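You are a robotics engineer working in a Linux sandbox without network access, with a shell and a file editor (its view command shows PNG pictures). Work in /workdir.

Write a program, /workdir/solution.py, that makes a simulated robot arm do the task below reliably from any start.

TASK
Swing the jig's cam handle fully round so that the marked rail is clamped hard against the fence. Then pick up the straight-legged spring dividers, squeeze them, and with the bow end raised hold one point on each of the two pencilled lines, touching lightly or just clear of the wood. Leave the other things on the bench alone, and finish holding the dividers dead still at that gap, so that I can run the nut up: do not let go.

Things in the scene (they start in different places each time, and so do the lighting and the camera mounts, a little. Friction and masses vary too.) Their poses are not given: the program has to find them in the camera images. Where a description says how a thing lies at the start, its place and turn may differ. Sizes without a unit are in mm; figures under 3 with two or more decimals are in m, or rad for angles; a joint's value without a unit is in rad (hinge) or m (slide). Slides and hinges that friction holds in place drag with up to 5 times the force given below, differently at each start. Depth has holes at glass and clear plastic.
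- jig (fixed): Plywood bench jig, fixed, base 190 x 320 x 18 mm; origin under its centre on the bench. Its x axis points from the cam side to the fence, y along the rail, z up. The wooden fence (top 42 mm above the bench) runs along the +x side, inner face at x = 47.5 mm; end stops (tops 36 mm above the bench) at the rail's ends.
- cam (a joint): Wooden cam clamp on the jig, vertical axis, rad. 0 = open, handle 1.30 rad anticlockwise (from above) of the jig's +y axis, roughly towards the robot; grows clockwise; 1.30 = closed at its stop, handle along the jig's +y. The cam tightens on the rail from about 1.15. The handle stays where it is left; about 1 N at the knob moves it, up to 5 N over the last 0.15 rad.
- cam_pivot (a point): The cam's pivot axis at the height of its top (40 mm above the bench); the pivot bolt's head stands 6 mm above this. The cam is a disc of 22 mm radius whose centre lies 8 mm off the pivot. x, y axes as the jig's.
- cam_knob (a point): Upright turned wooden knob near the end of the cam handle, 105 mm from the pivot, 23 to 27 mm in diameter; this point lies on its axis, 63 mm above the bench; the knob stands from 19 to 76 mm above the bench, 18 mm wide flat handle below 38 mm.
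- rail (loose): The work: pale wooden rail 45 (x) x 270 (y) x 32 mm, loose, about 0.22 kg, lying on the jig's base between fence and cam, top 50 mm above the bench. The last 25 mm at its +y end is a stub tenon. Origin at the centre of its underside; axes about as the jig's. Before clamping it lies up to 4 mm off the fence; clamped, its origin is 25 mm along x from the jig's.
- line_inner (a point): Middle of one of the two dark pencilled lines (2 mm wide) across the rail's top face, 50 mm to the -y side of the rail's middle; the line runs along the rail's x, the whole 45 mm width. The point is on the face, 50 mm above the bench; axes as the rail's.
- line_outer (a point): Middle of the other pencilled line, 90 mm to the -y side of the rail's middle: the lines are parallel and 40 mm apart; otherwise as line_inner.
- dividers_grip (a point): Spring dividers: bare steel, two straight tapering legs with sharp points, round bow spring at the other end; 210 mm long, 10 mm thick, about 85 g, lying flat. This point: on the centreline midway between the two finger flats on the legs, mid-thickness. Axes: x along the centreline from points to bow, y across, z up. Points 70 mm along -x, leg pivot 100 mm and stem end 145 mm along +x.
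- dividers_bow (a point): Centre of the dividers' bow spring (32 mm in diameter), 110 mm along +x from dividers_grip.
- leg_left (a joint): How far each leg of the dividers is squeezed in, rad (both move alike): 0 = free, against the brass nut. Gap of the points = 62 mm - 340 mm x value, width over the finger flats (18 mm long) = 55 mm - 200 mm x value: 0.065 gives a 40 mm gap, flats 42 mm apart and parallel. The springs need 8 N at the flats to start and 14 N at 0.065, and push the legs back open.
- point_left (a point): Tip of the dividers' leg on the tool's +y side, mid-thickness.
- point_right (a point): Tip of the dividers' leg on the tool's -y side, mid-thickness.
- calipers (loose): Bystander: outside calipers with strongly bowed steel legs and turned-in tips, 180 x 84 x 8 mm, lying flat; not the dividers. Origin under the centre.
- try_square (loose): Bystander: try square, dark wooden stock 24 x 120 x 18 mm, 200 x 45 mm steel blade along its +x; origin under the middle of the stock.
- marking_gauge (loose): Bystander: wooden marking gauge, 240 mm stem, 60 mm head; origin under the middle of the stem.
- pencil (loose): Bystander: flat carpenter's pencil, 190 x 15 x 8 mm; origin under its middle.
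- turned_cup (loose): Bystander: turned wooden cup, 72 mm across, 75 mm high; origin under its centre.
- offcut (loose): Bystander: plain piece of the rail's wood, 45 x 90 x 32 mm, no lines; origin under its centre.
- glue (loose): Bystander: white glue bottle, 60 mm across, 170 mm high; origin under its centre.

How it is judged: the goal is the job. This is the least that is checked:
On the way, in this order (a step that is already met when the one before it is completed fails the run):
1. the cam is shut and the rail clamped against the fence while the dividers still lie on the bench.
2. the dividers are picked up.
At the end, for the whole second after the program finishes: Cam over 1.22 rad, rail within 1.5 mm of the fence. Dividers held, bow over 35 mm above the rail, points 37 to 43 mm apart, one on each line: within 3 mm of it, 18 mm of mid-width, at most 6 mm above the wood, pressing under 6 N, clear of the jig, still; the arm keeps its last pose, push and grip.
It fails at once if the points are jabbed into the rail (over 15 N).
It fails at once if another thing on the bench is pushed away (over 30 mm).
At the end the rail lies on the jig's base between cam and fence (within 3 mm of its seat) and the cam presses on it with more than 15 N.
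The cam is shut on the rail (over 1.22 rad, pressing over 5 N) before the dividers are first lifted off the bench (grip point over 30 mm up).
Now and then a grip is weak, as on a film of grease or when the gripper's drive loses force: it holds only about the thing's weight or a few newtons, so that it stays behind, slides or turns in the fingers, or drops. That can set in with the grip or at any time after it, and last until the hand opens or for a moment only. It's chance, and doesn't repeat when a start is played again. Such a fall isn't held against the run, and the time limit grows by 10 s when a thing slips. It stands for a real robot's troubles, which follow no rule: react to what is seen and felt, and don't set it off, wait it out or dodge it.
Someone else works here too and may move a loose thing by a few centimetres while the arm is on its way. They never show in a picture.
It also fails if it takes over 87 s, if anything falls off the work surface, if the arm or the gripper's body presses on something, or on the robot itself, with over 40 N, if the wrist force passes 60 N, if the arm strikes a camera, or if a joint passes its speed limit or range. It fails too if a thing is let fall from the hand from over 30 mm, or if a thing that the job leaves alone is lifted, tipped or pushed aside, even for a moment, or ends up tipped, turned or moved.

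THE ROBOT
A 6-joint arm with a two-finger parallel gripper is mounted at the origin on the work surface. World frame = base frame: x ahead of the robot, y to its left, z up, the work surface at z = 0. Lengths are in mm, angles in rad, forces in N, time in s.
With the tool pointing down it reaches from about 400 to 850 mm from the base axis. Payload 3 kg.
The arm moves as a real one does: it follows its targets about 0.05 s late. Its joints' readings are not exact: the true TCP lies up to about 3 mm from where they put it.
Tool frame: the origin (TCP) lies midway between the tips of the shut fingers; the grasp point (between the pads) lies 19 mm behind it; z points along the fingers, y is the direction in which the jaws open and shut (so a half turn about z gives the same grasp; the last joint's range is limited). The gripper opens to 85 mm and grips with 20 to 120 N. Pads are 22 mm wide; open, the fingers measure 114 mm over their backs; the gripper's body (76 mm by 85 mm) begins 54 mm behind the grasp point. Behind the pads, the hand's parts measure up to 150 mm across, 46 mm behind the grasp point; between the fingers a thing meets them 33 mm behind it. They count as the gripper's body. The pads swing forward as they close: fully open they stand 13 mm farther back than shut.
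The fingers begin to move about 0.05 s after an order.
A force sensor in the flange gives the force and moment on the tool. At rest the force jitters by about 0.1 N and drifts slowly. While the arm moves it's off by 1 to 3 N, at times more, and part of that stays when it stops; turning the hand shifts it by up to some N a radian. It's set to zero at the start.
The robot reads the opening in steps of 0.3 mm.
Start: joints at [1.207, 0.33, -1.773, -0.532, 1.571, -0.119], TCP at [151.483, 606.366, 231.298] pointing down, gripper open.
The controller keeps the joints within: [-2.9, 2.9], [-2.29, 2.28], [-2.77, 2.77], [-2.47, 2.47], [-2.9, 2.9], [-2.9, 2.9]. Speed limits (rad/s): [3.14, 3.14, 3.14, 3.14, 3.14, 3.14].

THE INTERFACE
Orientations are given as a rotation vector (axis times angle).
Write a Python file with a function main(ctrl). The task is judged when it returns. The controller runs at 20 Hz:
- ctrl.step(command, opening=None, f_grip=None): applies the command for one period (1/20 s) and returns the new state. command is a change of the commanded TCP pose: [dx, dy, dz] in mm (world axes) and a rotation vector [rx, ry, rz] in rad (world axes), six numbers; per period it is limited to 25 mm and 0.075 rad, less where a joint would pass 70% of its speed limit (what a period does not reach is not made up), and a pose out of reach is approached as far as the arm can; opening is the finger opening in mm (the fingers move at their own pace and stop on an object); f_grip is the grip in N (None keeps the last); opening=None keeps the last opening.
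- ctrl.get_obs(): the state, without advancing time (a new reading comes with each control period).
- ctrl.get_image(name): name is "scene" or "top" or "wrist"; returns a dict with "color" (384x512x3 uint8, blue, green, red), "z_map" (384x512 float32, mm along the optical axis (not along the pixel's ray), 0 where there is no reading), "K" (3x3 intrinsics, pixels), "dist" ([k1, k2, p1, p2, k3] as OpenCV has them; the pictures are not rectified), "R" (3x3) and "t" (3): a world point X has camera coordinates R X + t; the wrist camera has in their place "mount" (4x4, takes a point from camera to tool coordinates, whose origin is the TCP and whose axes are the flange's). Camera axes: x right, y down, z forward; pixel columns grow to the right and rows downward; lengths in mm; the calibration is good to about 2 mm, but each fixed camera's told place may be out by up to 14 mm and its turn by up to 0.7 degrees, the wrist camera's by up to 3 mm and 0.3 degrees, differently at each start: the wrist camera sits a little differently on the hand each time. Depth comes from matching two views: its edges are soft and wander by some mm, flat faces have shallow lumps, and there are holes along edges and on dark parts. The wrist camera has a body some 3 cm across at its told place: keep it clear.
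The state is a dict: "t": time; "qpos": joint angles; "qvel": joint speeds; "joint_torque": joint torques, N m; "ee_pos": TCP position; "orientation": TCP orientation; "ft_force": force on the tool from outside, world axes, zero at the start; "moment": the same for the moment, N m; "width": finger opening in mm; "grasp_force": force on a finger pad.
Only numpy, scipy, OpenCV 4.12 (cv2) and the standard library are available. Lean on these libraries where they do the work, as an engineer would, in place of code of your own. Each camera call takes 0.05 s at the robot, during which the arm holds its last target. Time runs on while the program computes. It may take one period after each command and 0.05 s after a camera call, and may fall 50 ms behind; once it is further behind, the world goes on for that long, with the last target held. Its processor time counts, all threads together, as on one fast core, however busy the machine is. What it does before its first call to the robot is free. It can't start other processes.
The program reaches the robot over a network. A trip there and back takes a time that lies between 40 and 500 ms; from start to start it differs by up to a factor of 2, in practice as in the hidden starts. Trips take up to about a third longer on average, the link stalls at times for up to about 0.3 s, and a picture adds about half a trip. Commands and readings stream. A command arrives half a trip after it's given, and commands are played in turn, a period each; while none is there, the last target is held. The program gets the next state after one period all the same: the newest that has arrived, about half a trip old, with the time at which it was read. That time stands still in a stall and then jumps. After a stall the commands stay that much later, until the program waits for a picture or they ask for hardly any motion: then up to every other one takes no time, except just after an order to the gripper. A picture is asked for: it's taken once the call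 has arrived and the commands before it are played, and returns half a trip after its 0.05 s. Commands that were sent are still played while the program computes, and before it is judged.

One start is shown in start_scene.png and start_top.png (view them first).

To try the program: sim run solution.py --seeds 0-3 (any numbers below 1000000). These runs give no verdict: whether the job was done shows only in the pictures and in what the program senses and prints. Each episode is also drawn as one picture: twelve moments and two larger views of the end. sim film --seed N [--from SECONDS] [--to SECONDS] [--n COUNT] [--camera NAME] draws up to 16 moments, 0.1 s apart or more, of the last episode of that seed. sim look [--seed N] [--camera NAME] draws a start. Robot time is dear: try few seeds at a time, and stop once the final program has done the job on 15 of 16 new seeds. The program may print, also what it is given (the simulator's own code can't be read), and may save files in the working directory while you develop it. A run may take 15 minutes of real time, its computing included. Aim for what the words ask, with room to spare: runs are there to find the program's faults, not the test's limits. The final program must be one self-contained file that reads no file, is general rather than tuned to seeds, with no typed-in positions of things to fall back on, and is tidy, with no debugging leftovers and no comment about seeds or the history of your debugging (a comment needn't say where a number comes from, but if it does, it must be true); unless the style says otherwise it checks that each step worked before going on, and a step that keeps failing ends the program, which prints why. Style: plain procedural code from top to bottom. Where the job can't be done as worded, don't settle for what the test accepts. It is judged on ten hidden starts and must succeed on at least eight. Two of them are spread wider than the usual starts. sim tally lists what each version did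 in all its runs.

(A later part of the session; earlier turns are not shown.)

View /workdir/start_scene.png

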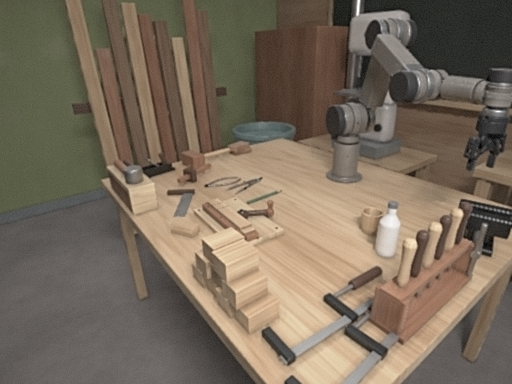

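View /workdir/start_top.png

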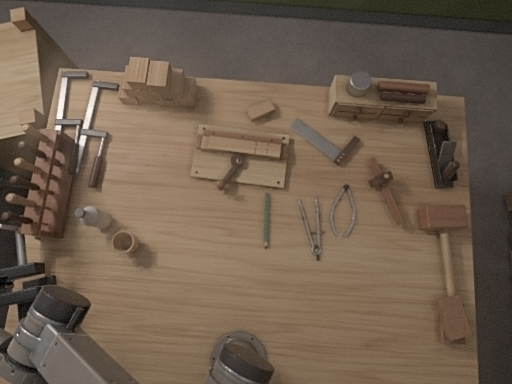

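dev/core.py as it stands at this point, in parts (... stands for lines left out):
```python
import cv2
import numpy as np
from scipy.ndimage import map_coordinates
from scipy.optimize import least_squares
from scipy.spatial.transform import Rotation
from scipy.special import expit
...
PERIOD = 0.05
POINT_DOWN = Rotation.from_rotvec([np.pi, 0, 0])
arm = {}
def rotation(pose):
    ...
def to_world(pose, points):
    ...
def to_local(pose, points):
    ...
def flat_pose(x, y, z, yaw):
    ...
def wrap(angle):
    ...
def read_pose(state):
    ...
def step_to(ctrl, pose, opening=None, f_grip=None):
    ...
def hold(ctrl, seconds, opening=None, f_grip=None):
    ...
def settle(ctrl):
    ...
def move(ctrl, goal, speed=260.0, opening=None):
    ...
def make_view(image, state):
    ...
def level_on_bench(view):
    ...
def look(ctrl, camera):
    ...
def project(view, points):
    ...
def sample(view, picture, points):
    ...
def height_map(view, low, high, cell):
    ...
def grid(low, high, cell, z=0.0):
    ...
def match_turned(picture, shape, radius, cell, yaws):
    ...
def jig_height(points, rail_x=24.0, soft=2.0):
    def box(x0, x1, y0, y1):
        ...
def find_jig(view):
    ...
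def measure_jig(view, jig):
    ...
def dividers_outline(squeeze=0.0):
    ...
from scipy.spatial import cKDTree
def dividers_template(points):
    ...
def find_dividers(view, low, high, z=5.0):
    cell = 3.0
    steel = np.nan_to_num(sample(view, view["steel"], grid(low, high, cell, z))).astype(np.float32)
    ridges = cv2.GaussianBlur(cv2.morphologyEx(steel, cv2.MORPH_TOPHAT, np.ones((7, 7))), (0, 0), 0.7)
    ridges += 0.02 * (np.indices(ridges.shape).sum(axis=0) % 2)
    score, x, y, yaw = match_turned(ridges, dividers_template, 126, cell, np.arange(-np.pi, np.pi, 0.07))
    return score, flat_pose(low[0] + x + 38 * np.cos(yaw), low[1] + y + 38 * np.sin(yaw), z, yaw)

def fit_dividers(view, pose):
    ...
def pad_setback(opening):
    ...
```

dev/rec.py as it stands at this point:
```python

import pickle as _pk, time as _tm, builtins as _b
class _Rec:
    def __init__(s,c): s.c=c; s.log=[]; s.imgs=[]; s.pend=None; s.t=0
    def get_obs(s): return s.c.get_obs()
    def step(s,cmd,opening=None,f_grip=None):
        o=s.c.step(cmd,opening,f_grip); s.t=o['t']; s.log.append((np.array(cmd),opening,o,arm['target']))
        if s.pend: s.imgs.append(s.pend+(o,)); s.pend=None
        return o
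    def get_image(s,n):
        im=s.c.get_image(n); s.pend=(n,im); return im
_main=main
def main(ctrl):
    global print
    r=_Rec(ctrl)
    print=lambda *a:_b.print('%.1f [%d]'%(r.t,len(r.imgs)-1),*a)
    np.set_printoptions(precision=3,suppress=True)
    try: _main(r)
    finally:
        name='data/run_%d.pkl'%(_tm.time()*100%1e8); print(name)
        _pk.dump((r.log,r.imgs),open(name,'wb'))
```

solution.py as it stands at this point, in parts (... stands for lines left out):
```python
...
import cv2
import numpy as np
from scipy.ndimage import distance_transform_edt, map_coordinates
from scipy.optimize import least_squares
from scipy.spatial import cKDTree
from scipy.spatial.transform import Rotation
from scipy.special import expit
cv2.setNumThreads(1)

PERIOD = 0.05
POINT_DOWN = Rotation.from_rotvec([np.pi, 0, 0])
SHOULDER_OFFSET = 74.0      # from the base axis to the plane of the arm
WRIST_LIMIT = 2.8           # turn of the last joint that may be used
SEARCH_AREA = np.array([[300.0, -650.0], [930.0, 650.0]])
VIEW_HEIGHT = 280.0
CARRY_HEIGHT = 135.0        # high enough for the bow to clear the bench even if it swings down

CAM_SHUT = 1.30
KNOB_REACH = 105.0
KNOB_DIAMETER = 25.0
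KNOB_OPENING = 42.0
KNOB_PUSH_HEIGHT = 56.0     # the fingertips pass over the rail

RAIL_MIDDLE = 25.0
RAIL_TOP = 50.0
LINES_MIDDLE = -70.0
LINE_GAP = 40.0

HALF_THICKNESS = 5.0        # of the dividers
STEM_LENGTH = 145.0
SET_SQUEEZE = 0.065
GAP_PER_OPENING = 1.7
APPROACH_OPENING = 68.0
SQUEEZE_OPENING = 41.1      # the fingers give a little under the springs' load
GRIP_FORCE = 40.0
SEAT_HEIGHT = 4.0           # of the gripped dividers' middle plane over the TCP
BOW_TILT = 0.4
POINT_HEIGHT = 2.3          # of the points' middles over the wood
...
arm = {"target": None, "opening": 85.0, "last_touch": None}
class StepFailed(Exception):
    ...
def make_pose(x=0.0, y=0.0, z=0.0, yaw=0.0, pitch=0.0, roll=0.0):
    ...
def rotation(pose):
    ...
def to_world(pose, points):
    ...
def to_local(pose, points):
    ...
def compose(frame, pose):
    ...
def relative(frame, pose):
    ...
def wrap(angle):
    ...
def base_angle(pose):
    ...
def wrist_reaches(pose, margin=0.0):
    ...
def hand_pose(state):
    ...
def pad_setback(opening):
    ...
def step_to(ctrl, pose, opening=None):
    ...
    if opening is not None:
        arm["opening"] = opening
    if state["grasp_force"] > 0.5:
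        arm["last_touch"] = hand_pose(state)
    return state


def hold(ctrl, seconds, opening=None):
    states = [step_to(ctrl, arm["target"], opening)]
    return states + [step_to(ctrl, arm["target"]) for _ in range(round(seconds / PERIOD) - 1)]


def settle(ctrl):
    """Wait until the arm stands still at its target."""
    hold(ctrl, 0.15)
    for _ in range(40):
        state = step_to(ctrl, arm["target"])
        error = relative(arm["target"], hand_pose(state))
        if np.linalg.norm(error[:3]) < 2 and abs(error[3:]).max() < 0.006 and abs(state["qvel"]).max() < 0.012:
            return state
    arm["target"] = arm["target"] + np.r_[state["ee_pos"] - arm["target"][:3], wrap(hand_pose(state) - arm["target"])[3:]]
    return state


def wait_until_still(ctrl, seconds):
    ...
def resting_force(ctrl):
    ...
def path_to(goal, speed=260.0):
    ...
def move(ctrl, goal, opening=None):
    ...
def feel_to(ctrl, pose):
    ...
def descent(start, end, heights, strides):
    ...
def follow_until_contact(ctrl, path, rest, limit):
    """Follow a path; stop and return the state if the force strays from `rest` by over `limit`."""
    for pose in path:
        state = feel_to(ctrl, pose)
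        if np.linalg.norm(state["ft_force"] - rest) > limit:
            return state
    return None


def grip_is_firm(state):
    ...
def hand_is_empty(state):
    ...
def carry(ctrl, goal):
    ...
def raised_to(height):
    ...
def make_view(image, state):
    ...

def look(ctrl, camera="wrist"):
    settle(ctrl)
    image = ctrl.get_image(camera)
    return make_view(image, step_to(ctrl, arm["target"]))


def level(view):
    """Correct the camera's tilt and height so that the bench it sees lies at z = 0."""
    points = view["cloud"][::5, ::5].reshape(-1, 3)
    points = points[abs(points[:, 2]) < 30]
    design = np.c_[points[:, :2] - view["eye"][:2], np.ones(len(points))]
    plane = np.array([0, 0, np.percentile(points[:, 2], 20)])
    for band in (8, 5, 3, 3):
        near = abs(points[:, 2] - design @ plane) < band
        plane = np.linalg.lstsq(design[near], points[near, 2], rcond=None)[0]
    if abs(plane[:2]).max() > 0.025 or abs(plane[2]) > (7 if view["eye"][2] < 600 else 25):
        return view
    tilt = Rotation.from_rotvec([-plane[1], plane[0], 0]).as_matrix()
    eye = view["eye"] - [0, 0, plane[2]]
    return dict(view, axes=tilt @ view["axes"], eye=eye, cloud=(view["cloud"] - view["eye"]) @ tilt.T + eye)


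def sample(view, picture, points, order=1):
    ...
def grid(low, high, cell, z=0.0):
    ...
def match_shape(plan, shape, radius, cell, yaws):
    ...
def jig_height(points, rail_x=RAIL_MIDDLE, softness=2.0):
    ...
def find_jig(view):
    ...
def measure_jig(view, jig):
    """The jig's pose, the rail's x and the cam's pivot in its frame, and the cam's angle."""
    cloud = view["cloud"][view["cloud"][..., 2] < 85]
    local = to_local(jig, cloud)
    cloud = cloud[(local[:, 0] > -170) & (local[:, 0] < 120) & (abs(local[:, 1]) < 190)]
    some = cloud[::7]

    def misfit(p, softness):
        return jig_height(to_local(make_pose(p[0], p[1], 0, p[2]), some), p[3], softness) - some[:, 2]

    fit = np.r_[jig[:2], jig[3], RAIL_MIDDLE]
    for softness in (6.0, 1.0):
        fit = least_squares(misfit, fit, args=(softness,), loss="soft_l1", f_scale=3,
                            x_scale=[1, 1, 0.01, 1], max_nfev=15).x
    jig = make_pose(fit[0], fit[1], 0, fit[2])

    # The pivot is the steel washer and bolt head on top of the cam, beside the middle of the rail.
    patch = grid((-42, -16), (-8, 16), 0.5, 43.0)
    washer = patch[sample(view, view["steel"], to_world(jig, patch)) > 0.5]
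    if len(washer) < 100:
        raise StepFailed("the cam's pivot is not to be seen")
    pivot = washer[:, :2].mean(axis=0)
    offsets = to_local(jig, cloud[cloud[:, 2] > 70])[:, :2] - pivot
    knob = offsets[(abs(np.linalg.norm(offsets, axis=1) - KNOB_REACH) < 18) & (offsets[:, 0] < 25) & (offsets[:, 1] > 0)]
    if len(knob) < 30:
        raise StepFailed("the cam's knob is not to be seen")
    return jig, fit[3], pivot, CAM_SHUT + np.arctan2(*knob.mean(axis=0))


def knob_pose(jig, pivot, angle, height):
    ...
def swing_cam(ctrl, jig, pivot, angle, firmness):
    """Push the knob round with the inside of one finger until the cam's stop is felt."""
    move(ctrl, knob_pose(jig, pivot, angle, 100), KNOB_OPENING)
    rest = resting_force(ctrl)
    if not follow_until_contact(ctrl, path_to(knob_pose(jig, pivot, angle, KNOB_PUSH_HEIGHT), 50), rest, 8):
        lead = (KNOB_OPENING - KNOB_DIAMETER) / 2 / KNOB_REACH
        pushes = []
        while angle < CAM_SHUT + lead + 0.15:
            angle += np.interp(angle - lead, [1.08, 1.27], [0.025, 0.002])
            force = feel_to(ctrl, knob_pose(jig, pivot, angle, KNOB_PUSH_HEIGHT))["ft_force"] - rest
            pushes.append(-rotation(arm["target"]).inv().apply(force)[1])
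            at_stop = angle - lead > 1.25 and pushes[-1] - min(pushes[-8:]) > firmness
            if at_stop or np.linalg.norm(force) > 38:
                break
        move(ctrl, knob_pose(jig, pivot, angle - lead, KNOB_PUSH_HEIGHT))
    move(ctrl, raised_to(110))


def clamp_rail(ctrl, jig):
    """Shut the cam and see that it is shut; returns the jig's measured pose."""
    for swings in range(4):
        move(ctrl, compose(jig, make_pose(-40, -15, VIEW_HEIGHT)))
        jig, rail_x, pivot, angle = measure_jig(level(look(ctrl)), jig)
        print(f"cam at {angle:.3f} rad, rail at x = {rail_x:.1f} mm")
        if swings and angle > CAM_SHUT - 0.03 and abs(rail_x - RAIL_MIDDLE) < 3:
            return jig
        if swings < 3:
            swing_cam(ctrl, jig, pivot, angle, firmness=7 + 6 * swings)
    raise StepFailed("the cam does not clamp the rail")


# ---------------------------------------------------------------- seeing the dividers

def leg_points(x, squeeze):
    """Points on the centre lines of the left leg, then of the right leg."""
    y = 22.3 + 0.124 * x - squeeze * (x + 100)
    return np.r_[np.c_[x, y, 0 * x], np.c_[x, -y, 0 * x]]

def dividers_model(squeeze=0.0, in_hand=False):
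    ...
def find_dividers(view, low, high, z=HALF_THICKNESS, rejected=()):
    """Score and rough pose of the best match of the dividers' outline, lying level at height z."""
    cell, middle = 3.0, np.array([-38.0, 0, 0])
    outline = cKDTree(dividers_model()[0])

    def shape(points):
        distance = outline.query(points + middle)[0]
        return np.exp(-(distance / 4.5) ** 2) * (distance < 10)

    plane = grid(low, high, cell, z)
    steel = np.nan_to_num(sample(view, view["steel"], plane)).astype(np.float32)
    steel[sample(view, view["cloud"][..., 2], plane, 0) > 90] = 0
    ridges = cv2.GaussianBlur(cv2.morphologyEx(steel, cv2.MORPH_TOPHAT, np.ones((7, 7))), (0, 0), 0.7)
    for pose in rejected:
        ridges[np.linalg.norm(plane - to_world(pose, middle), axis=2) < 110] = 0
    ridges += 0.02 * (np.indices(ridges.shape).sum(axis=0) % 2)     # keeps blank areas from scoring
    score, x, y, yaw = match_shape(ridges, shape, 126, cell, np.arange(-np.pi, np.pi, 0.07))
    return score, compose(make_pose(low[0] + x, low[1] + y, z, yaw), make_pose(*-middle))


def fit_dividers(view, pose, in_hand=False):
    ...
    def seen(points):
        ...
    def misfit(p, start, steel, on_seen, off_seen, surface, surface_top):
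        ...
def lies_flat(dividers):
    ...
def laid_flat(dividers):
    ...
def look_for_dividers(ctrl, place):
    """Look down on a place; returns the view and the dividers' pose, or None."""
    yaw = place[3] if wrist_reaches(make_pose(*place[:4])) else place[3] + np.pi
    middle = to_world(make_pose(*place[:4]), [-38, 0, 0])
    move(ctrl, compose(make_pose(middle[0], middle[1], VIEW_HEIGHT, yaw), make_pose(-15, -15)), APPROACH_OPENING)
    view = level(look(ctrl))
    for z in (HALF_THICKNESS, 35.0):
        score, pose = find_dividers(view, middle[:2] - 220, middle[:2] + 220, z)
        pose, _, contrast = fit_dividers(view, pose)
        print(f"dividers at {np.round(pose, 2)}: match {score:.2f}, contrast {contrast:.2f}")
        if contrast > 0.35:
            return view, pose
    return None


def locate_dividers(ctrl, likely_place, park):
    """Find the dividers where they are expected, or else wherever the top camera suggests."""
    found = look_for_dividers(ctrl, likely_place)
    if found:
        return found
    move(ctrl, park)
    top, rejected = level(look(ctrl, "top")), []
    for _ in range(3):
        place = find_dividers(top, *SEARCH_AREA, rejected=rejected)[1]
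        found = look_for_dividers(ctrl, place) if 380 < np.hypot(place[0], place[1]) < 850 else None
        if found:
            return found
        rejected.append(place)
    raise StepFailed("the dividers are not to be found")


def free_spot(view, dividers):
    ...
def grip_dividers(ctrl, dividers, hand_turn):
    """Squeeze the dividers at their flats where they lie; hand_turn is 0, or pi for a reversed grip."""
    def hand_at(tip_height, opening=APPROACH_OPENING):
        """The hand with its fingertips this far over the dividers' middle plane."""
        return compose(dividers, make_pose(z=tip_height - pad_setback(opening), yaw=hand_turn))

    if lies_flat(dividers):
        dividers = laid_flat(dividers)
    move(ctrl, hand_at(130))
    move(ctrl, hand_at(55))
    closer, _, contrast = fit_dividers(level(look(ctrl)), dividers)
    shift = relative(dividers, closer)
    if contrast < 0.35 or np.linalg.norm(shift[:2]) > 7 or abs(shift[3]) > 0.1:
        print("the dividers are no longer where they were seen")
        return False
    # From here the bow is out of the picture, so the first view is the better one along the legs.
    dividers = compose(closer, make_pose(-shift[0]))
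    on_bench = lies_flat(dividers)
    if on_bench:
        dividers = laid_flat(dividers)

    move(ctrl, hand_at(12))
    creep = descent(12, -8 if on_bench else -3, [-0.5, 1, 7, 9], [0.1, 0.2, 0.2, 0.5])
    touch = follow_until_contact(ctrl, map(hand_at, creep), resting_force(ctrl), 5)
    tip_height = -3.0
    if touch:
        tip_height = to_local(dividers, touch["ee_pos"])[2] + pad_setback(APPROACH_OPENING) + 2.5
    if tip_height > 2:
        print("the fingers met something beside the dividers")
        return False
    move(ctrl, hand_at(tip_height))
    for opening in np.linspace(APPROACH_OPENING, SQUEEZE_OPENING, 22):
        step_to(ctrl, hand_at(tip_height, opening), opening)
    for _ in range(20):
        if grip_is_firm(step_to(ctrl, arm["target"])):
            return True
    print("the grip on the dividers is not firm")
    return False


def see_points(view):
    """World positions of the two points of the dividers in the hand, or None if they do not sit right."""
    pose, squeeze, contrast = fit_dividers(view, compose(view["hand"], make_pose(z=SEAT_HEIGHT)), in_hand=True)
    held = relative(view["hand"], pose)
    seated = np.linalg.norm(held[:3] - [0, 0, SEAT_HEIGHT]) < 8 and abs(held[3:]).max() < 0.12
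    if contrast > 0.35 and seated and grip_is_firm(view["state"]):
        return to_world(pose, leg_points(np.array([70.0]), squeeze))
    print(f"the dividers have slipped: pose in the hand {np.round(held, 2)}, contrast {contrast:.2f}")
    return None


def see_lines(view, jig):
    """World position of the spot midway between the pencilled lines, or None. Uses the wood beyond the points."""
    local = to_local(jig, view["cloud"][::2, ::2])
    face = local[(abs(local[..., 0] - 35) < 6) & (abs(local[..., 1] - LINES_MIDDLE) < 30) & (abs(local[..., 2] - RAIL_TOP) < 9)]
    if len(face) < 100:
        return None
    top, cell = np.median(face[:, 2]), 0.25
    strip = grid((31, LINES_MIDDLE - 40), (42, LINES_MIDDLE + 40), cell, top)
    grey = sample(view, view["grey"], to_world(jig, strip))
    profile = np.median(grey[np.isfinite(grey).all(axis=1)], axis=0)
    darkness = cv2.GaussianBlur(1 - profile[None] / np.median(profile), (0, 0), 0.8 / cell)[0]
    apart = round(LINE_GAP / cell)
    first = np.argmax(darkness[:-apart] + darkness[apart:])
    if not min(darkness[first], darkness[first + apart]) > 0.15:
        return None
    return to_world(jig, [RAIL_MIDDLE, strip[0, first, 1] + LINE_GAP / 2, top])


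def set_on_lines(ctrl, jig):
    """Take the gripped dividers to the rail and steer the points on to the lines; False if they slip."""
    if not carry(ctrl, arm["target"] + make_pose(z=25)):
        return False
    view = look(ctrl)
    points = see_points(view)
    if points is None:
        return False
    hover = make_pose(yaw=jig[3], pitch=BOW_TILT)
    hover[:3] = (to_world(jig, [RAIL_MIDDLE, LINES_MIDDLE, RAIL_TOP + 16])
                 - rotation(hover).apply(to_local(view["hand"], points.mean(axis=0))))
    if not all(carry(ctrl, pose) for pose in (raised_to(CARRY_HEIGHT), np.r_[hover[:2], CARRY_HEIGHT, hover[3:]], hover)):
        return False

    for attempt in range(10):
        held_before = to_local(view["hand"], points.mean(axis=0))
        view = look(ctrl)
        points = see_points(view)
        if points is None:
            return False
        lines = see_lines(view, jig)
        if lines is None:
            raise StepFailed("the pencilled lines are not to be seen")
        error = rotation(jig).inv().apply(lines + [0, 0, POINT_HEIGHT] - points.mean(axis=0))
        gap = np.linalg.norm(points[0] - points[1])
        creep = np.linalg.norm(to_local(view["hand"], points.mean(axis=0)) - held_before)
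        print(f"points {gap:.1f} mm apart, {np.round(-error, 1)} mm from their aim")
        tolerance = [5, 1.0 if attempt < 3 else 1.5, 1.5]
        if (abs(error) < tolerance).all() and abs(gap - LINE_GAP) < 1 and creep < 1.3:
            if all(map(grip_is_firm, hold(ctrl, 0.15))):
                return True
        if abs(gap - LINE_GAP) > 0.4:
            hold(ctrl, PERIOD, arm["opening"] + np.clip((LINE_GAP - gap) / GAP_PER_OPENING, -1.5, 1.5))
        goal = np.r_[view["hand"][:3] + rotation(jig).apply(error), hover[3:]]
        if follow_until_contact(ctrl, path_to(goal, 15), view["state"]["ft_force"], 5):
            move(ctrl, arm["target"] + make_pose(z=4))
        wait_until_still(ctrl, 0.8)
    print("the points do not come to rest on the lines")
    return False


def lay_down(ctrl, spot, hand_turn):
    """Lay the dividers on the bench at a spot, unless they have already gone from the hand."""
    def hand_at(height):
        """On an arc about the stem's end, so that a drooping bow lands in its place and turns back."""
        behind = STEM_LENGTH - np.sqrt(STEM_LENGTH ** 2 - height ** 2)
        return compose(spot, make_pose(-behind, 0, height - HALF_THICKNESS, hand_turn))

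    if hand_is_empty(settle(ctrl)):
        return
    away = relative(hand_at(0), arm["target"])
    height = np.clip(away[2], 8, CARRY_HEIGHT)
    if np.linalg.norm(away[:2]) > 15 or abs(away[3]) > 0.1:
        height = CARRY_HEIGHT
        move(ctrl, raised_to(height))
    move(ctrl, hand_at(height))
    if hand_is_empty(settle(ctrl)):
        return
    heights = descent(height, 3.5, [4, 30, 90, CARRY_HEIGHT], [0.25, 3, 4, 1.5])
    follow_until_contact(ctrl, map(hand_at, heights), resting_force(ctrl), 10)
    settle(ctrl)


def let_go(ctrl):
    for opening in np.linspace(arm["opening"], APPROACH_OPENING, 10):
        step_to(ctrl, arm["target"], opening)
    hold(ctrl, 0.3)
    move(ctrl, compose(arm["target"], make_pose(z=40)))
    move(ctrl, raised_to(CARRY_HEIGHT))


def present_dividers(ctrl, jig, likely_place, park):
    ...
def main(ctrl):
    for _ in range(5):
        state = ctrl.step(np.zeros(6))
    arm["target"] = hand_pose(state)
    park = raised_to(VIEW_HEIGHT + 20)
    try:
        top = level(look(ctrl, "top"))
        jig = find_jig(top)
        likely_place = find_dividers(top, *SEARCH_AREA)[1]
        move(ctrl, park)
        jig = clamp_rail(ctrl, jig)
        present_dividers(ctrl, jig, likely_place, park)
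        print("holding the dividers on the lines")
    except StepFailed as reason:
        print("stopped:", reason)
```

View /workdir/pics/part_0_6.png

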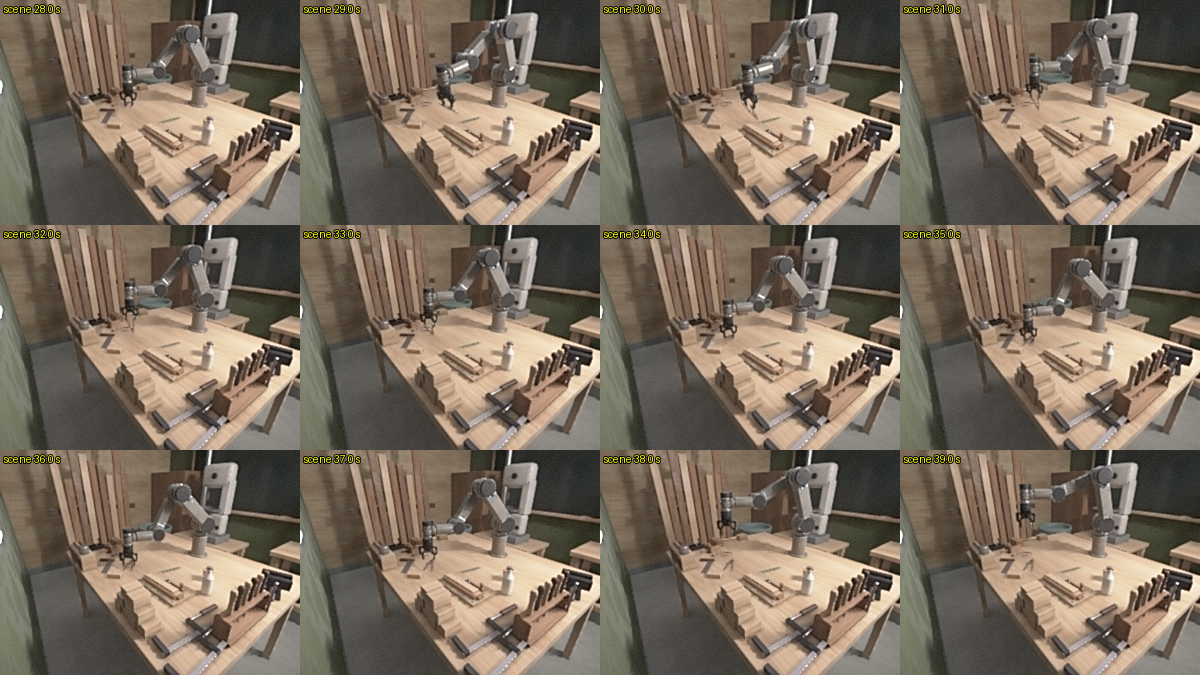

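```bash
cd /workdir; python3 - <<'E'
s=open('solution.py').read()
def rep(a,b):
    global s
    assert s.count(a)==1,a
    s=s.replace(a,b)
rep('CARRY_HEIGHT = 135.0        # high enough for the bow to clear the bench even if it swings down',
    'CARRY_HEIGHT = 175.0        # the bow clears the low things on the bench even if it swings down')
rep('behind = STEM_LENGTH - np.sqrt(STEM_LENGTH ** 2 - height ** 2)','behind = STEM_LENGTH - np.sqrt(STEM_LENGTH ** 2 - min(height, 135) ** 2)')
rep('[4, 30, 90, CARRY_HEIGHT], [0.25, 3, 4, 1.5]','[4, 30, 90, 135, 150], [0.25, 3, 4, 1.5, 4]')
rep('''    move(ctrl, raised_to(CARRY_HEIGHT))


def present''','''    move(ctrl, raised_to(110))


def present''')
rep('''        raise StepFailed("the cam's pivot is not to be seen")''','        return None')
rep('''        raise StepFailed("the cam's knob is not to be seen")''','        return None')
rep('''in its frame, and the cam's angle."""''','''in its frame, and the cam's angle; or None."""''')
a=s.index('    for swings in range(4):'); b=s.index('# ---------------------------------------------------------------- seeing the dividers')
s=s[:a]+'''    swings = 0
    for _ in range(5):
        move(ctrl, compose(jig, make_pose(-40, -15, VIEW_HEIGHT)))
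        measured = measure_jig(level(look(ctrl)), jig)
        if measured is None:
            print("the cam's pivot or knob is not to be seen")
            continue
        jig, rail_x, pivot, angle = measured
        print(f"cam at {angle:.3f} rad, rail at x = {rail_x:.1f} mm")
        if swings and angle > CAM_SHUT - 0.03 and abs(rail_x - RAIL_MIDDLE) < 1.5:
            return jig
        if swings == 3:
            break
        swing_cam(ctrl, jig, pivot, angle, firmness=7 + 6 * swings)
        swings += 1
    raise StepFailed("the cam could not be seen to clamp the rail")


'''+s[b:]
rep('''            raise StepFailed("the pencilled lines are not to be seen")''','''            print("the pencilled lines are not to be seen")
            continue''')
rep('''        found = look_for_dividers(ctrl, place) if 380 < np.hypot(place[0], place[1]) < 850 else None
''','''        found = look_for_dividers(ctrl, place)
''')
rep('''    yaw = place[3] if wrist_reaches(make_pose(*place[:4])) else place[3] + np.pi
    middle = to_world(make_pose(*place[:4]), [-38, 0, 0])
''','''    if not 350 < np.hypot(place[0], place[1]) < 870:
        return None
    place = laid_flat(place)
    yaw = place[3] if wrist_reaches(place) else place[3] + np.pi
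    middle = to_world(place, DIVIDERS_MIDDLE)
''')
rep('STEM_LENGTH = 145.0\n','STEM_LENGTH = 145.0         # from the finger flats to the end of the stem\nDIVIDERS_MIDDLE = np.array([-38.0, 0, 0])\n')
rep('    cell, middle = 3.0, np.array([-38.0, 0, 0])\n','    cell = 3.0\n')
rep('points + middle)','points + DIVIDERS_MIDDLE)')
rep('to_world(pose, middle)','to_world(pose, DIVIDERS_MIDDLE)')
rep('make_pose(*-middle)','make_pose(*-DIVIDERS_MIDDLE)')
rep('def level(view):','def level(view, largest_error=7.0):')
rep('(7 if view["eye"][2] < 600 else 25)','largest_error')
s=s.replace('level(look(ctrl, "top"))','level(look(ctrl, "top"), TOP_CAMERA_ERROR)')
rep('VIEW_HEIGHT = 280.0\n','TOP_CAMERA_ERROR = 25.0\nVIEW_HEIGHT = 280.0\n')
rep('''    arm["target"] = arm["target"] + np.r_[state["ee_pos"] - arm["target"][:3], wrap(hand_pose(state) - arm["target"])[3:]]
''','''    arm["target"] = hand_pose(state)
''')
rep('"""Wait until the arm stands still at its target."""','"""Wait until the arm stands still at its target; if it cannot get there, go on from where it is."""')
rep('''def hold(ctrl, seconds, opening=None):
    states = [step_to(ctrl, arm["target"], opening)]
    return states + [step_to(ctrl, arm["target"]) for _ in range(round(seconds / PERIOD) - 1)]
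''','''def hold(ctrl, seconds):
    return [step_to(ctrl, arm["target"]) for _ in range(round(seconds / PERIOD))]
''')
rep('hold(ctrl, PERIOD, arm["opening"] + np.clip(','step_to(ctrl, arm["target"], arm["opening"] + np.clip(')
rep('''    knob = offsets[(abs(np.linalg.norm(offsets, axis=1) - KNOB_REACH) < 18) & (offsets[:, 0] < 25) & (offsets[:, 1] > 0)]
''','''    on_arc = abs(np.linalg.norm(offsets, axis=1) - KNOB_REACH) < 18
    knob = offsets[on_arc & (offsets[:, 0] < 25) & (offsets[:, 1] > 0)]
''')
rep('''    face = local[(abs(local[..., 0] - 35) < 6) & (abs(local[..., 1] - LINES_MIDDLE) < 30) & (abs(local[..., 2] - RAIL_TOP) < 9)]
''','''    face = local[(abs(local - [35, LINES_MIDDLE, RAIL_TOP]) < [6, 30, 9]).all(axis=2)]
''')
rep('''    if not all(carry(ctrl, pose) for pose in (raised_to(CARRY_HEIGHT), np.r_[hover[:2], CARRY_HEIGHT, hover[3:]], hover)):
''','''    route = [raised_to(CARRY_HEIGHT), np.r_[hover[:2], CARRY_HEIGHT, hover[3:]], hover]
    if not all(carry(ctrl, pose) for pose in route):
''')
rep('''until the cam's stop is felt."""''','''until the push rises by `firmness` N at the cam's stop."""''')
rep('''        lead = (KNOB_OPENING - KNOB_DIAMETER) / 2 / KNOB_REACH
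''','''        lead = (KNOB_OPENING - KNOB_DIAMETER) / 2 / KNOB_REACH      # of the hand over the knob
''')
rep('''    move(ctrl, hand_at(12))
''','''    # Feel for the bench, back off, and rise with the pads' forward swing while squeezing.
    move(ctrl, hand_at(12))
''')
open('solution.py','w').write(s)
r=open('dev/rec.py').read()
r=r.replace("    try: _main(r)\n","""    try:
        _main(r)
        S=[ctrl.step(np.zeros(6)) for _ in range(30)]; P=np.array([s['ee_pos'] for s in S])
        print('after: ptp',np.ptp(P,axis=0),'qvel',max(abs(s['qvel']).max() for s in S))
""")
open('dev/rec.py','w').write(r)
E
mk(){ (cat solution.py dev/rec.py dev/inj.py; echo "$2") > dev/$1.py; }
mk injC "TRIG=lambda p:p[4]>.39 and p[2]<82; WIDTH=54.0; DUR=10000"
mk injD "TRIG=lambda p:.3<p[4]; WIDTH=60; DUR=12"
sim run dev/injC.py --seeds 19; sim run dev/injD.py --seeds 20-21
```

```text
seed 19: ran (72.6 s, 0.68 s of it while the program computed)
  peaks (forces smoothed over 0.04 s; joint_speed as a share of its limit): {'wrist_N': 25.78, 'joint_speed': 0.48}
  printed:
    4.7 [1] cam at 0.325 rad, rail at x = 22.3 mm
    15.8 [2] cam at 1.306 rad, rail at x = 25.4 mm
    19.6 [3] dividers at [ 383.49 -328.67    4.4    -2.81   -0.     -0.01]: match 0.90, contrast 0.62
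    35.5 [6] points 41.1 mm apart, [ 1.5  1.6 11.2] mm from their aim
    36.1 [6] INJECT [563.236  42.17   81.239  -0.014   0.4     0.   ]
    37.8 [7] the dividers have slipped: pose in the hand [ 6.22  2.47  4.01  0.03  0.01 -0.1 ], contrast -0.01
    37.8 [7] laying the dividers down to grip them afresh
    50.0 [8] dividers at [ 382.04 -328.49    4.28   -2.81   -0.     -0.01]: match 0.91, contrast 0.64
    66.3 [11] points 41.0 mm apart, [-0.   1.7 11.5] mm from their aim
    69.5 [12] points 40.2 mm apart, [ 0.5 -0.3  0.5] mm from their aim
    69.6 [12] holding the dividers on the lines
    69.6 [12] after: ptp [0.004 0.004 0.005] qvel 0.0035126599885942278
    69.6 [12] data/run_21680914.pkl
seed 19 drawn, picture: /workdir/pics/film_24_19.png
1 run
seed 20: ran (57.31 s, 1.06 s of it while the program computed)
  peaks (forces smoothed over 0.04 s; joint_speed as a share of its limit): {'wrist_N': 31.89, 'joint_speed': 0.65}; upsets: ['dividers was moved 26 mm at 17.5 s']
  printed:
    4.2 [1] cam at 0.344 rad, rail at x = 22.7 mm
    14.6 [2] cam at 1.308 rad, rail at x = 25.5 mm
    17.0 [3] dividers at [ 494.07 -282.11    4.82   -1.69   -0.01   -0.  ]: match 0.85, contrast 0.69
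    19.0 [4] the dividers are no longer where they were seen
    22.2 [5] dividers at [ 472.59 -265.95    4.39   -1.69    0.     -0.01]: match 0.89, contrast 0.65
    34.9 [7] INJECT [546.787  62.009 175.     -0.385   0.306   0.   ]
    35.3 [7] laying the dividers down to grip them afresh
    39.8 [8] dividers at [592.64 112.9   45.69  -0.46  -0.08  -2.94]: match 0.83, contrast -0.09
    39.8 [8] dividers at [545.97 129.33  31.53  -0.1   -0.19   0.18]: match 0.81, contrast 0.54
    51.9 [11] points 41.2 mm apart, [ 0.3 -0.2 13.4] mm from their aim
    54.3 [12] points 39.7 mm apart, [0.2 0.6 0.4] mm from their aim
    54.4 [12] holding the dividers on the lines
    54.4 [12] after: ptp [0.004 0.004 0.006] qvel 0.0035270116961408243
    54.4 [12] data/run_21689014.pkl
seed 21: ran (56.81 s, 0.64 s of it while the program computed)
  peaks (forces smoothed over 0.04 s; joint_speed as a share of its limit): {'wrist_N': 21.34, 'joint_speed': 0.56}
  printed:
    4.0 [1] cam at 0.054 rad, rail at x = 24.0 mm
    15.1 [2] cam at 1.308 rad, rail at x = 25.4 mm
    18.3 [3] dividers at [ 487.25 -279.81    4.24   -2.54   -0.      0.  ]: match 0.89, contrast 0.71
    30.9 [5] INJECT [532.119  80.536 175.     -0.713   0.31    0.   ]
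    31.3 [5] laying the dividers down to grip them afresh
    39.2 [6] dividers at [505.09 151.65  25.48  -0.63  -0.16   0.07]: match 0.87, contrast 0.60
    51.3 [9] points 40.8 mm apart, [-2.1 -0.3 14.1] mm from their aim
    53.7 [10] points 39.4 mm apart, [0.1 0.9 0.6] mm from their aim
    53.9 [10] holding the dividers on the lines
    53.9 [10] after: ptp [0.005 0.005 0.003] qvel 0.004555121296445783
    53.9 [10] data/run_21688436.pkl
seed 20 drawn, picture: /workdir/pics/film_26_20.png
seed 21 drawn, picture: /workdir/pics/film_26_21.png
2 run
```

```bash
cd /workdir; python3 - <<'E'
s=open('solution.py').read()
def rep(a,b):
    global s
    assert s.count(a)==1,a
    s=s.replace(a,b)
rep('''        if contrast > 0.35:
            return view, pose''','''        if contrast > LEAST_CONTRAST and np.hypot(pose[4], pose[5]) < 0.6:
            return view, pose''')
rep('''    if contrast < 0.35 or np.linalg.norm(shift[:2]) > 7 or abs(shift[3]) > 0.1:''','''    if contrast < LEAST_CONTRAST or (abs(shift) > [7, 7, 12, 0.1, 0.15, 0.4]).any():''')
rep('if contrast > 0.35 and seated','if contrast > LEAST_CONTRAST and seated')
rep('SET_SQUEEZE = 0.065\n','LEAST_CONTRAST = 0.35       # between the steel and its surroundings, for a fit to count\nSET_SQUEEZE = 0.065\n')
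open('solution.py','w').write(s)
E
awk 'length>120{print FILENAME": "FNR": "length}' solution.py; sed -n '1,190p;455,620p' solution.py
```

```text
"""Shut the jig's cam, then hold the spring dividers' points on the rail's two pencilled lines.

A pose is [x, y, z, yaw, pitch, roll] in mm and rad. The hand's pose has its origin at the TCP, x towards
the wrist camera and z up the fingers. The dividers' pose has its origin between the finger flats and x
towards the points. They are gripped with the two x axes alike, so that the wrist camera sees the points.
"""
import cv2
import numpy as np
from scipy.ndimage import distance_transform_edt, map_coordinates
from scipy.optimize import least_squares
from scipy.spatial import cKDTree
from scipy.spatial.transform import Rotation
from scipy.special import expit

cv2.setNumThreads(1)

PERIOD = 0.05
POINT_DOWN = Rotation.from_rotvec([np.pi, 0, 0])
SHOULDER_OFFSET = 74.0      # from the base axis to the plane of the arm
WRIST_LIMIT = 2.8           # turn of the last joint that may be used
SEARCH_AREA = np.array([[300.0, -650.0], [930.0, 650.0]])
TOP_CAMERA_ERROR = 25.0
VIEW_HEIGHT = 280.0
CARRY_HEIGHT = 175.0        # the bow clears the low things on the bench even if it swings down

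CAM_SHUT = 1.30
KNOB_REACH = 105.0
KNOB_DIAMETER = 25.0
KNOB_OPENING = 42.0
KNOB_PUSH_HEIGHT = 56.0     # the fingertips pass over the rail

RAIL_MIDDLE = 25.0
RAIL_TOP = 50.0
LINES_MIDDLE = -70.0
LINE_GAP = 40.0

HALF_THICKNESS = 5.0        # of the dividers
STEM_LENGTH = 145.0         # from the finger flats to the end of the stem
DIVIDERS_MIDDLE = np.array([-38.0, 0, 0])
LEAST_CONTRAST = 0.35       # between the steel and its surroundings, for a fit to count
SET_SQUEEZE = 0.065
GAP_PER_OPENING = 1.7
APPROACH_OPENING = 68.0
SQUEEZE_OPENING = 41.1      # the fingers give a little under the springs' load
GRIP_FORCE = 40.0
SEAT_HEIGHT = 4.0           # of the gripped dividers' middle plane over the TCP
BOW_TILT = 0.4
POINT_HEIGHT = 2.3          # of the points' middles over the wood

# The commanded pose and opening, and the hand's pose when the fingers last pressed on something.
arm = {"target": None, "opening": 85.0, "last_touch": None}


class StepFailed(Exception):
    """A step keeps failing, so the job cannot go on."""


# ---------------------------------------------------------------- poses

def make_pose(x=0.0, y=0.0, z=0.0, yaw=0.0, pitch=0.0, roll=0.0):
    return np.array([x, y, z, yaw, pitch, roll], float)


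def rotation(pose):
    return Rotation.from_euler("ZYX", pose[3:])


def to_world(pose, points):
    return np.asarray(points) @ rotation(pose).as_matrix().T + pose[:3]


def to_local(pose, points):
    return (points - pose[:3]) @ rotation(pose).as_matrix()


def compose(frame, pose):
    return np.r_[to_world(frame, pose[:3]), (rotation(frame) * rotation(pose)).as_euler("ZYX")]


def relative(frame, pose):
    return np.r_[to_local(frame, pose[:3]), (rotation(frame).inv() * rotation(pose)).as_euler("ZYX")]


def wrap(angle):
    return (angle + np.pi) % (2 * np.pi) - np.pi


def base_angle(pose):
    return np.arctan2(pose[1], pose[0]) - np.arcsin(SHOULDER_OFFSET / np.hypot(pose[0], pose[1]))


def wrist_reaches(pose, margin=0.0):
    """Whether the last joint can give the hand this pose's heading."""
    return abs(wrap(pose[3] - base_angle(pose))) + np.hypot(pose[4], pose[5]) + margin < WRIST_LIMIT


def hand_pose(state):
    turn = Rotation.from_rotvec(state["orientation"]) * POINT_DOWN.inv()
    return np.r_[state["ee_pos"], turn.as_euler("ZYX")]


def pad_setback(opening):
    """How far the fingertips stand behind the TCP: they swing on links as they open."""
    return 57.2 - np.sqrt(57.5 ** 2 - (opening / 2 - 5.5) ** 2)


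# ---------------------------------------------------------------- motion

def step_to(ctrl, pose, opening=None):
    turn = rotation(pose) * rotation(arm["target"]).inv()
    state = ctrl.step(np.r_[pose[:3] - arm["target"][:3], turn.as_rotvec()], opening,
                      None if opening is None else GRIP_FORCE)
    arm["target"] = np.array(pose, float)
    if opening is not None:
        arm["opening"] = opening
    if state["grasp_force"] > 0.5:
        arm["last_touch"] = hand_pose(state)
    return state


def hold(ctrl, seconds):
    return [step_to(ctrl, arm["target"]) for _ in range(round(seconds / PERIOD))]


def settle(ctrl):
    """Wait until the arm stands still at its target; if it cannot get there, go on from where it is."""
    hold(ctrl, 0.15)
    for _ in range(40):
        state = step_to(ctrl, arm["target"])
        error = relative(arm["target"], hand_pose(state))
        if np.linalg.norm(error[:3]) < 2 and abs(error[3:]).max() < 0.006 and abs(state["qvel"]).max() < 0.012:
            return state
    arm["target"] = hand_pose(state)
    return state


def wait_until_still(ctrl, seconds):
    """The joints stick and slip after a small move: wait until the hand has not stirred for this long."""
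    states = hold(ctrl, seconds + 0.2)
    for _ in range(30):
        recent = [state["ee_pos"] for state in states if state["t"] > states[-1]["t"] - seconds]
        if np.ptp(recent, axis=0).max() < 0.2 or not grip_is_firm(states[-1]):
            return
        states += hold(ctrl, PERIOD)


def resting_force(ctrl):
    settle(ctrl)
    return np.mean([state["ft_force"] for state in hold(ctrl, 0.15)], axis=0)


def path_to(goal, speed=260.0):
    """A smooth straight path from the commanded pose, turning the way the last joint allows."""
    start, goal = arm["target"].copy(), np.array(goal, float)
    for pose in (start, goal):
        pose[3] = base_angle(pose) + wrap(pose[3] - base_angle(pose))
    distance = np.linalg.norm(goal[:3] - start[:3])
    yaw, pitch, roll = goal[3:] - start[3:]
    wrist_turn = yaw - base_angle(goal) + base_angle(start)
    seconds = max(distance / speed, np.sqrt(distance / 250), np.linalg.norm([yaw, pitch, roll]) / 0.93,
                  abs(wrist_turn) / 1.15, np.hypot(pitch, roll) / 0.45, 0.15)
    share = np.linspace(0, 1, int(seconds / PERIOD) + 2)[1:, None]
    return start + (goal - start) * share ** 2 * (3 - 2 * share)


def move(ctrl, goal, opening=None):
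    for pose in path_to(goal):
        step_to(ctrl, pose, opening)
        opening = None


def feel_to(ctrl, pose):
    """Take one step and wait for a new reading, so that the arm does not push on while the link stalls."""
    last_reading = ctrl.get_obs()["t"]
    state = step_to(ctrl, pose)
    while state["t"] == last_reading:
        state = step_to(ctrl, pose)
    return state


def descent(start, end, heights, strides):
    """Heights from start down to end, with the stride per period interpolated from a table."""
    path = [start]
    while path[-1] > end:
        path.append(path[-1] - np.interp(path[-1], heights, strides))
    return path


def follow_until_contact(ctrl, path, rest, limit):
    """Follow a path; stop and return the state if the force strays from `rest` by over `limit`."""
        heights = to_local(p[:6], surface)[:, 2] - surface_top
        return np.r_[np.nan_to_num(values - wanted), 0.2 * heights, 0.05 * (p - start) / scale]

    for blur in (5.0, 3.0, 1.5, 1.5):
        on, off, top = dividers_model(fit[6], in_hand)
        tops = to_world(fit[:6], on + np.outer(np.nan_to_num(top), [0, 0, 1]))
        surface = np.stack([sample(view, view["cloud"][..., k], tops, 0) for k in range(3)], axis=1)
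        usable = (sample(view, view["steel"], tops) > 0.5) & (top > 2) & (abs(surface[:, 2] - tops[:, 2]) < 40)
        on_seen, off_seen = seen(to_world(fit[:6], on)), seen(to_world(fit[:6], off))
        steel = cv2.GaussianBlur(view["steel"], (0, 0), blur)
        fit = least_squares(misfit, fit, args=(fit, steel, on_seen, off_seen, surface[usable], top[usable]),
                            loss="soft_l1", f_scale=0.4, x_scale=scale, max_nfev=10).x
    if on_seen.mean() < 0.5:
        return fit[:6], fit[6], 0.0
    on, off, _ = dividers_model(fit[6], in_hand)
    inside, outside = [np.nan_to_num(sample(view, view["steel"], to_world(fit[:6], points)))
                       for points in (on[on_seen], off[off_seen])]
    return fit[:6], fit[6], np.percentile(inside, 20) - np.median(outside)


def lies_flat(dividers):
    return abs(dividers[2] - HALF_THICKNESS) < 3.5 and abs(dividers[4]) < 0.05 and abs(dividers[5]) < 0.12


def laid_flat(dividers):
    return make_pose(dividers[0], dividers[1], HALF_THICKNESS, dividers[3])


def look_for_dividers(ctrl, place):
    """Look down on a place; returns the view and the dividers' pose, or None."""
    if not 350 < np.hypot(place[0], place[1]) < 870:
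        return None
    place = laid_flat(place)
    yaw = place[3] if wrist_reaches(place) else place[3] + np.pi
    middle = to_world(place, DIVIDERS_MIDDLE)
    move(ctrl, compose(make_pose(middle[0], middle[1], VIEW_HEIGHT, yaw), make_pose(-15, -15)), APPROACH_OPENING)
    view = level(look(ctrl))
    for z in (HALF_THICKNESS, 35.0):
        score, pose = find_dividers(view, middle[:2] - 220, middle[:2] + 220, z)
        pose, _, contrast = fit_dividers(view, pose)
        print(f"dividers at {np.round(pose, 2)}: match {score:.2f}, contrast {contrast:.2f}")
        if contrast > LEAST_CONTRAST and np.hypot(pose[4], pose[5]) < 0.6:
            return view, pose
    return None


def locate_dividers(ctrl, likely_place, park):
    """Find the dividers where they are expected, or else wherever the top camera suggests."""
    found = look_for_dividers(ctrl, likely_place)
    if found:
        return found
    move(ctrl, park)
    top, rejected = level(look(ctrl, "top"), TOP_CAMERA_ERROR), []
    for _ in range(3):
        place = find_dividers(top, *SEARCH_AREA, rejected=rejected)[1]
        found = look_for_dividers(ctrl, place)
        if found:
            return found
        rejected.append(place)
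    raise StepFailed("the dividers are not to be found")


def free_spot(view, dividers):
    """A clear piece of bench near the dividers where they could lie with a heading the wrist reaches."""
    cell, low = 3.0, dividers[:2] - 330
    plane = grid(low, low + 660, cell)
    height = cv2.medianBlur(np.nan_to_num(view["cloud"][..., 2]).astype(np.float32), 5)
    clear = (sample(view, height, plane, 0) < 4) & (sample(view, view["steel"], plane) < 0.4)
    crosswise = np.arange(-42.0, 43, 6)
    screw, fingers = [np.c_[np.full_like(crosswise, x), crosswise, 0 * crosswise] for x in (-45, 0)]
    body = np.r_[dividers_model()[0], screw]
    own = cKDTree(to_world(dividers, body)).query(plane, distance_upper_bound=13)[0] < 13
    room = distance_transform_edt(clear | own) * cell
    footprint = np.r_[body[::2], fingers * 1.15]

    shifts = grid((-120, -120), (121, 121), 15.0).reshape(-1, 3)
    best_merit, best = -np.inf, None
    for turn in np.arange(-1.5, 1.51, 0.15):
        level_pose = laid_flat(dividers) + make_pose(yaw=turn)
        cells = ((to_world(level_pose, footprint) + shifts[:, None])[..., :2] - low) / cell
        clearances = map_coordinates(room, [cells[..., 0], cells[..., 1]], order=0).min(axis=1)
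        for shift, clearance in zip(shifts, clearances):
            spot = level_pose + make_pose(*shift)
            merit = min(clearance, 35) - 0.03 * np.linalg.norm(shift) - 2 * abs(turn)
            if merit > best_merit and 440 < np.hypot(spot[0], spot[1]) < 780 and wrist_reaches(spot, 0.15):
                best_merit, best = merit, spot
    if best_merit < 3:
        raise StepFailed("there is no room to lay the dividers down")
    return best


# ---------------------------------------------------------------- handling the dividers

def grip_dividers(ctrl, dividers, hand_turn):
    """Squeeze the dividers at their flats where they lie; hand_turn is 0, or pi for a reversed grip."""
    def hand_at(tip_height, opening=APPROACH_OPENING):
        """The hand with its fingertips this far over the dividers' middle plane."""
        return compose(dividers, make_pose(z=tip_height - pad_setback(opening), yaw=hand_turn))

    if lies_flat(dividers):
        dividers = laid_flat(dividers)
    move(ctrl, hand_at(130))
    move(ctrl, hand_at(55))
    closer, _, contrast = fit_dividers(level(look(ctrl)), dividers)
    shift = relative(dividers, closer)
    if contrast < LEAST_CONTRAST or (abs(shift) > [7, 7, 12, 0.1, 0.15, 0.4]).any():
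        print("the dividers are no longer where they were seen")
        return False
    # From here the bow is out of the picture, so the first view is the better one along the legs.
    dividers = compose(closer, make_pose(-shift[0]))
    on_bench = lies_flat(dividers)
    if on_bench:
        dividers = laid_flat(dividers)

    # Feel for the bench, back off, and rise with the pads' forward swing while squeezing.
    move(ctrl, hand_at(12))
    creep = descent(12, -8 if on_bench else -3, [-0.5, 1, 7, 9], [0.1, 0.2, 0.2, 0.5])
    touch = follow_until_contact(ctrl, map(hand_at, creep), resting_force(ctrl), 5)
    tip_height = -3.0
    if touch:
        tip_height = to_local(dividers, touch["ee_pos"])[2] + pad_setback(APPROACH_OPENING) + 2.5
    if tip_height > 2:
        print("the fingers met something beside the dividers")
        return False
    move(ctrl, hand_at(tip_height))
    for opening in np.linspace(APPROACH_OPENING, SQUEEZE_OPENING, 22):
        step_to(ctrl, hand_at(tip_height, opening), opening)
    for _ in range(20):
        if grip_is_firm(step_to(ctrl, arm["target"])):
            return True
    print("the grip on the dividers is not firm")
    return False


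def see_points(view):
    """World positions of the two points of the dividers in the hand, or None if they do not sit right."""
    pose, squeeze, contrast = fit_dividers(view, compose(view["hand"], make_pose(z=SEAT_HEIGHT)), in_hand=True)
    held = relative(view["hand"], pose)
    seated = np.linalg.norm(held[:3] - [0, 0, SEAT_HEIGHT]) < 8 and abs(held[3:]).max() < 0.12
    if contrast > LEAST_CONTRAST and seated and grip_is_firm(view["state"]):
        return to_world(pose, leg_points(np.array([70.0]), squeeze))
    print(f"the dividers have slipped: pose in the hand {np.round(held, 2)}, contrast {contrast:.2f}")
    return None


def see_lines(view, jig):
    """World position of the spot midway between the pencilled lines, or None. Uses the wood beyond the points."""
    local = to_local(jig, view["cloud"][::2, ::2])
    face = local[(abs(local - [35, LINES_MIDDLE, RAIL_TOP]) < [6, 30, 9]).all(axis=2)]
    if len(face) < 100:
        return None
    top, cell = np.median(face[:, 2]), 0.25
    strip = grid((31, LINES_MIDDLE - 40), (42, LINES_MIDDLE + 40), cell, top)
    grey = sample(view, view["grey"], to_world(jig, strip))
    profile = np.median(grey[np.isfinite(grey).all(axis=1)], axis=0)
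    darkness = cv2.GaussianBlur(1 - profile[None] / np.median(profile), (0, 0), 0.8 / cell)[0]
    apart = round(LINE_GAP / cell)
    first = np.argmax(darkness[:-apart] + darkness[apart:])
    if not min(darkness[first], darkness[first + apart]) > 0.15:
        return None
    return to_world(jig, [RAIL_MIDDLE, strip[0, first, 1] + LINE_GAP / 2, top])


def set_on_lines(ctrl, jig):
    """Take the gripped dividers to the rail and steer the points on to the lines; False if they slip."""
    if not carry(ctrl, arm["target"] + make_pose(z=25)):
```

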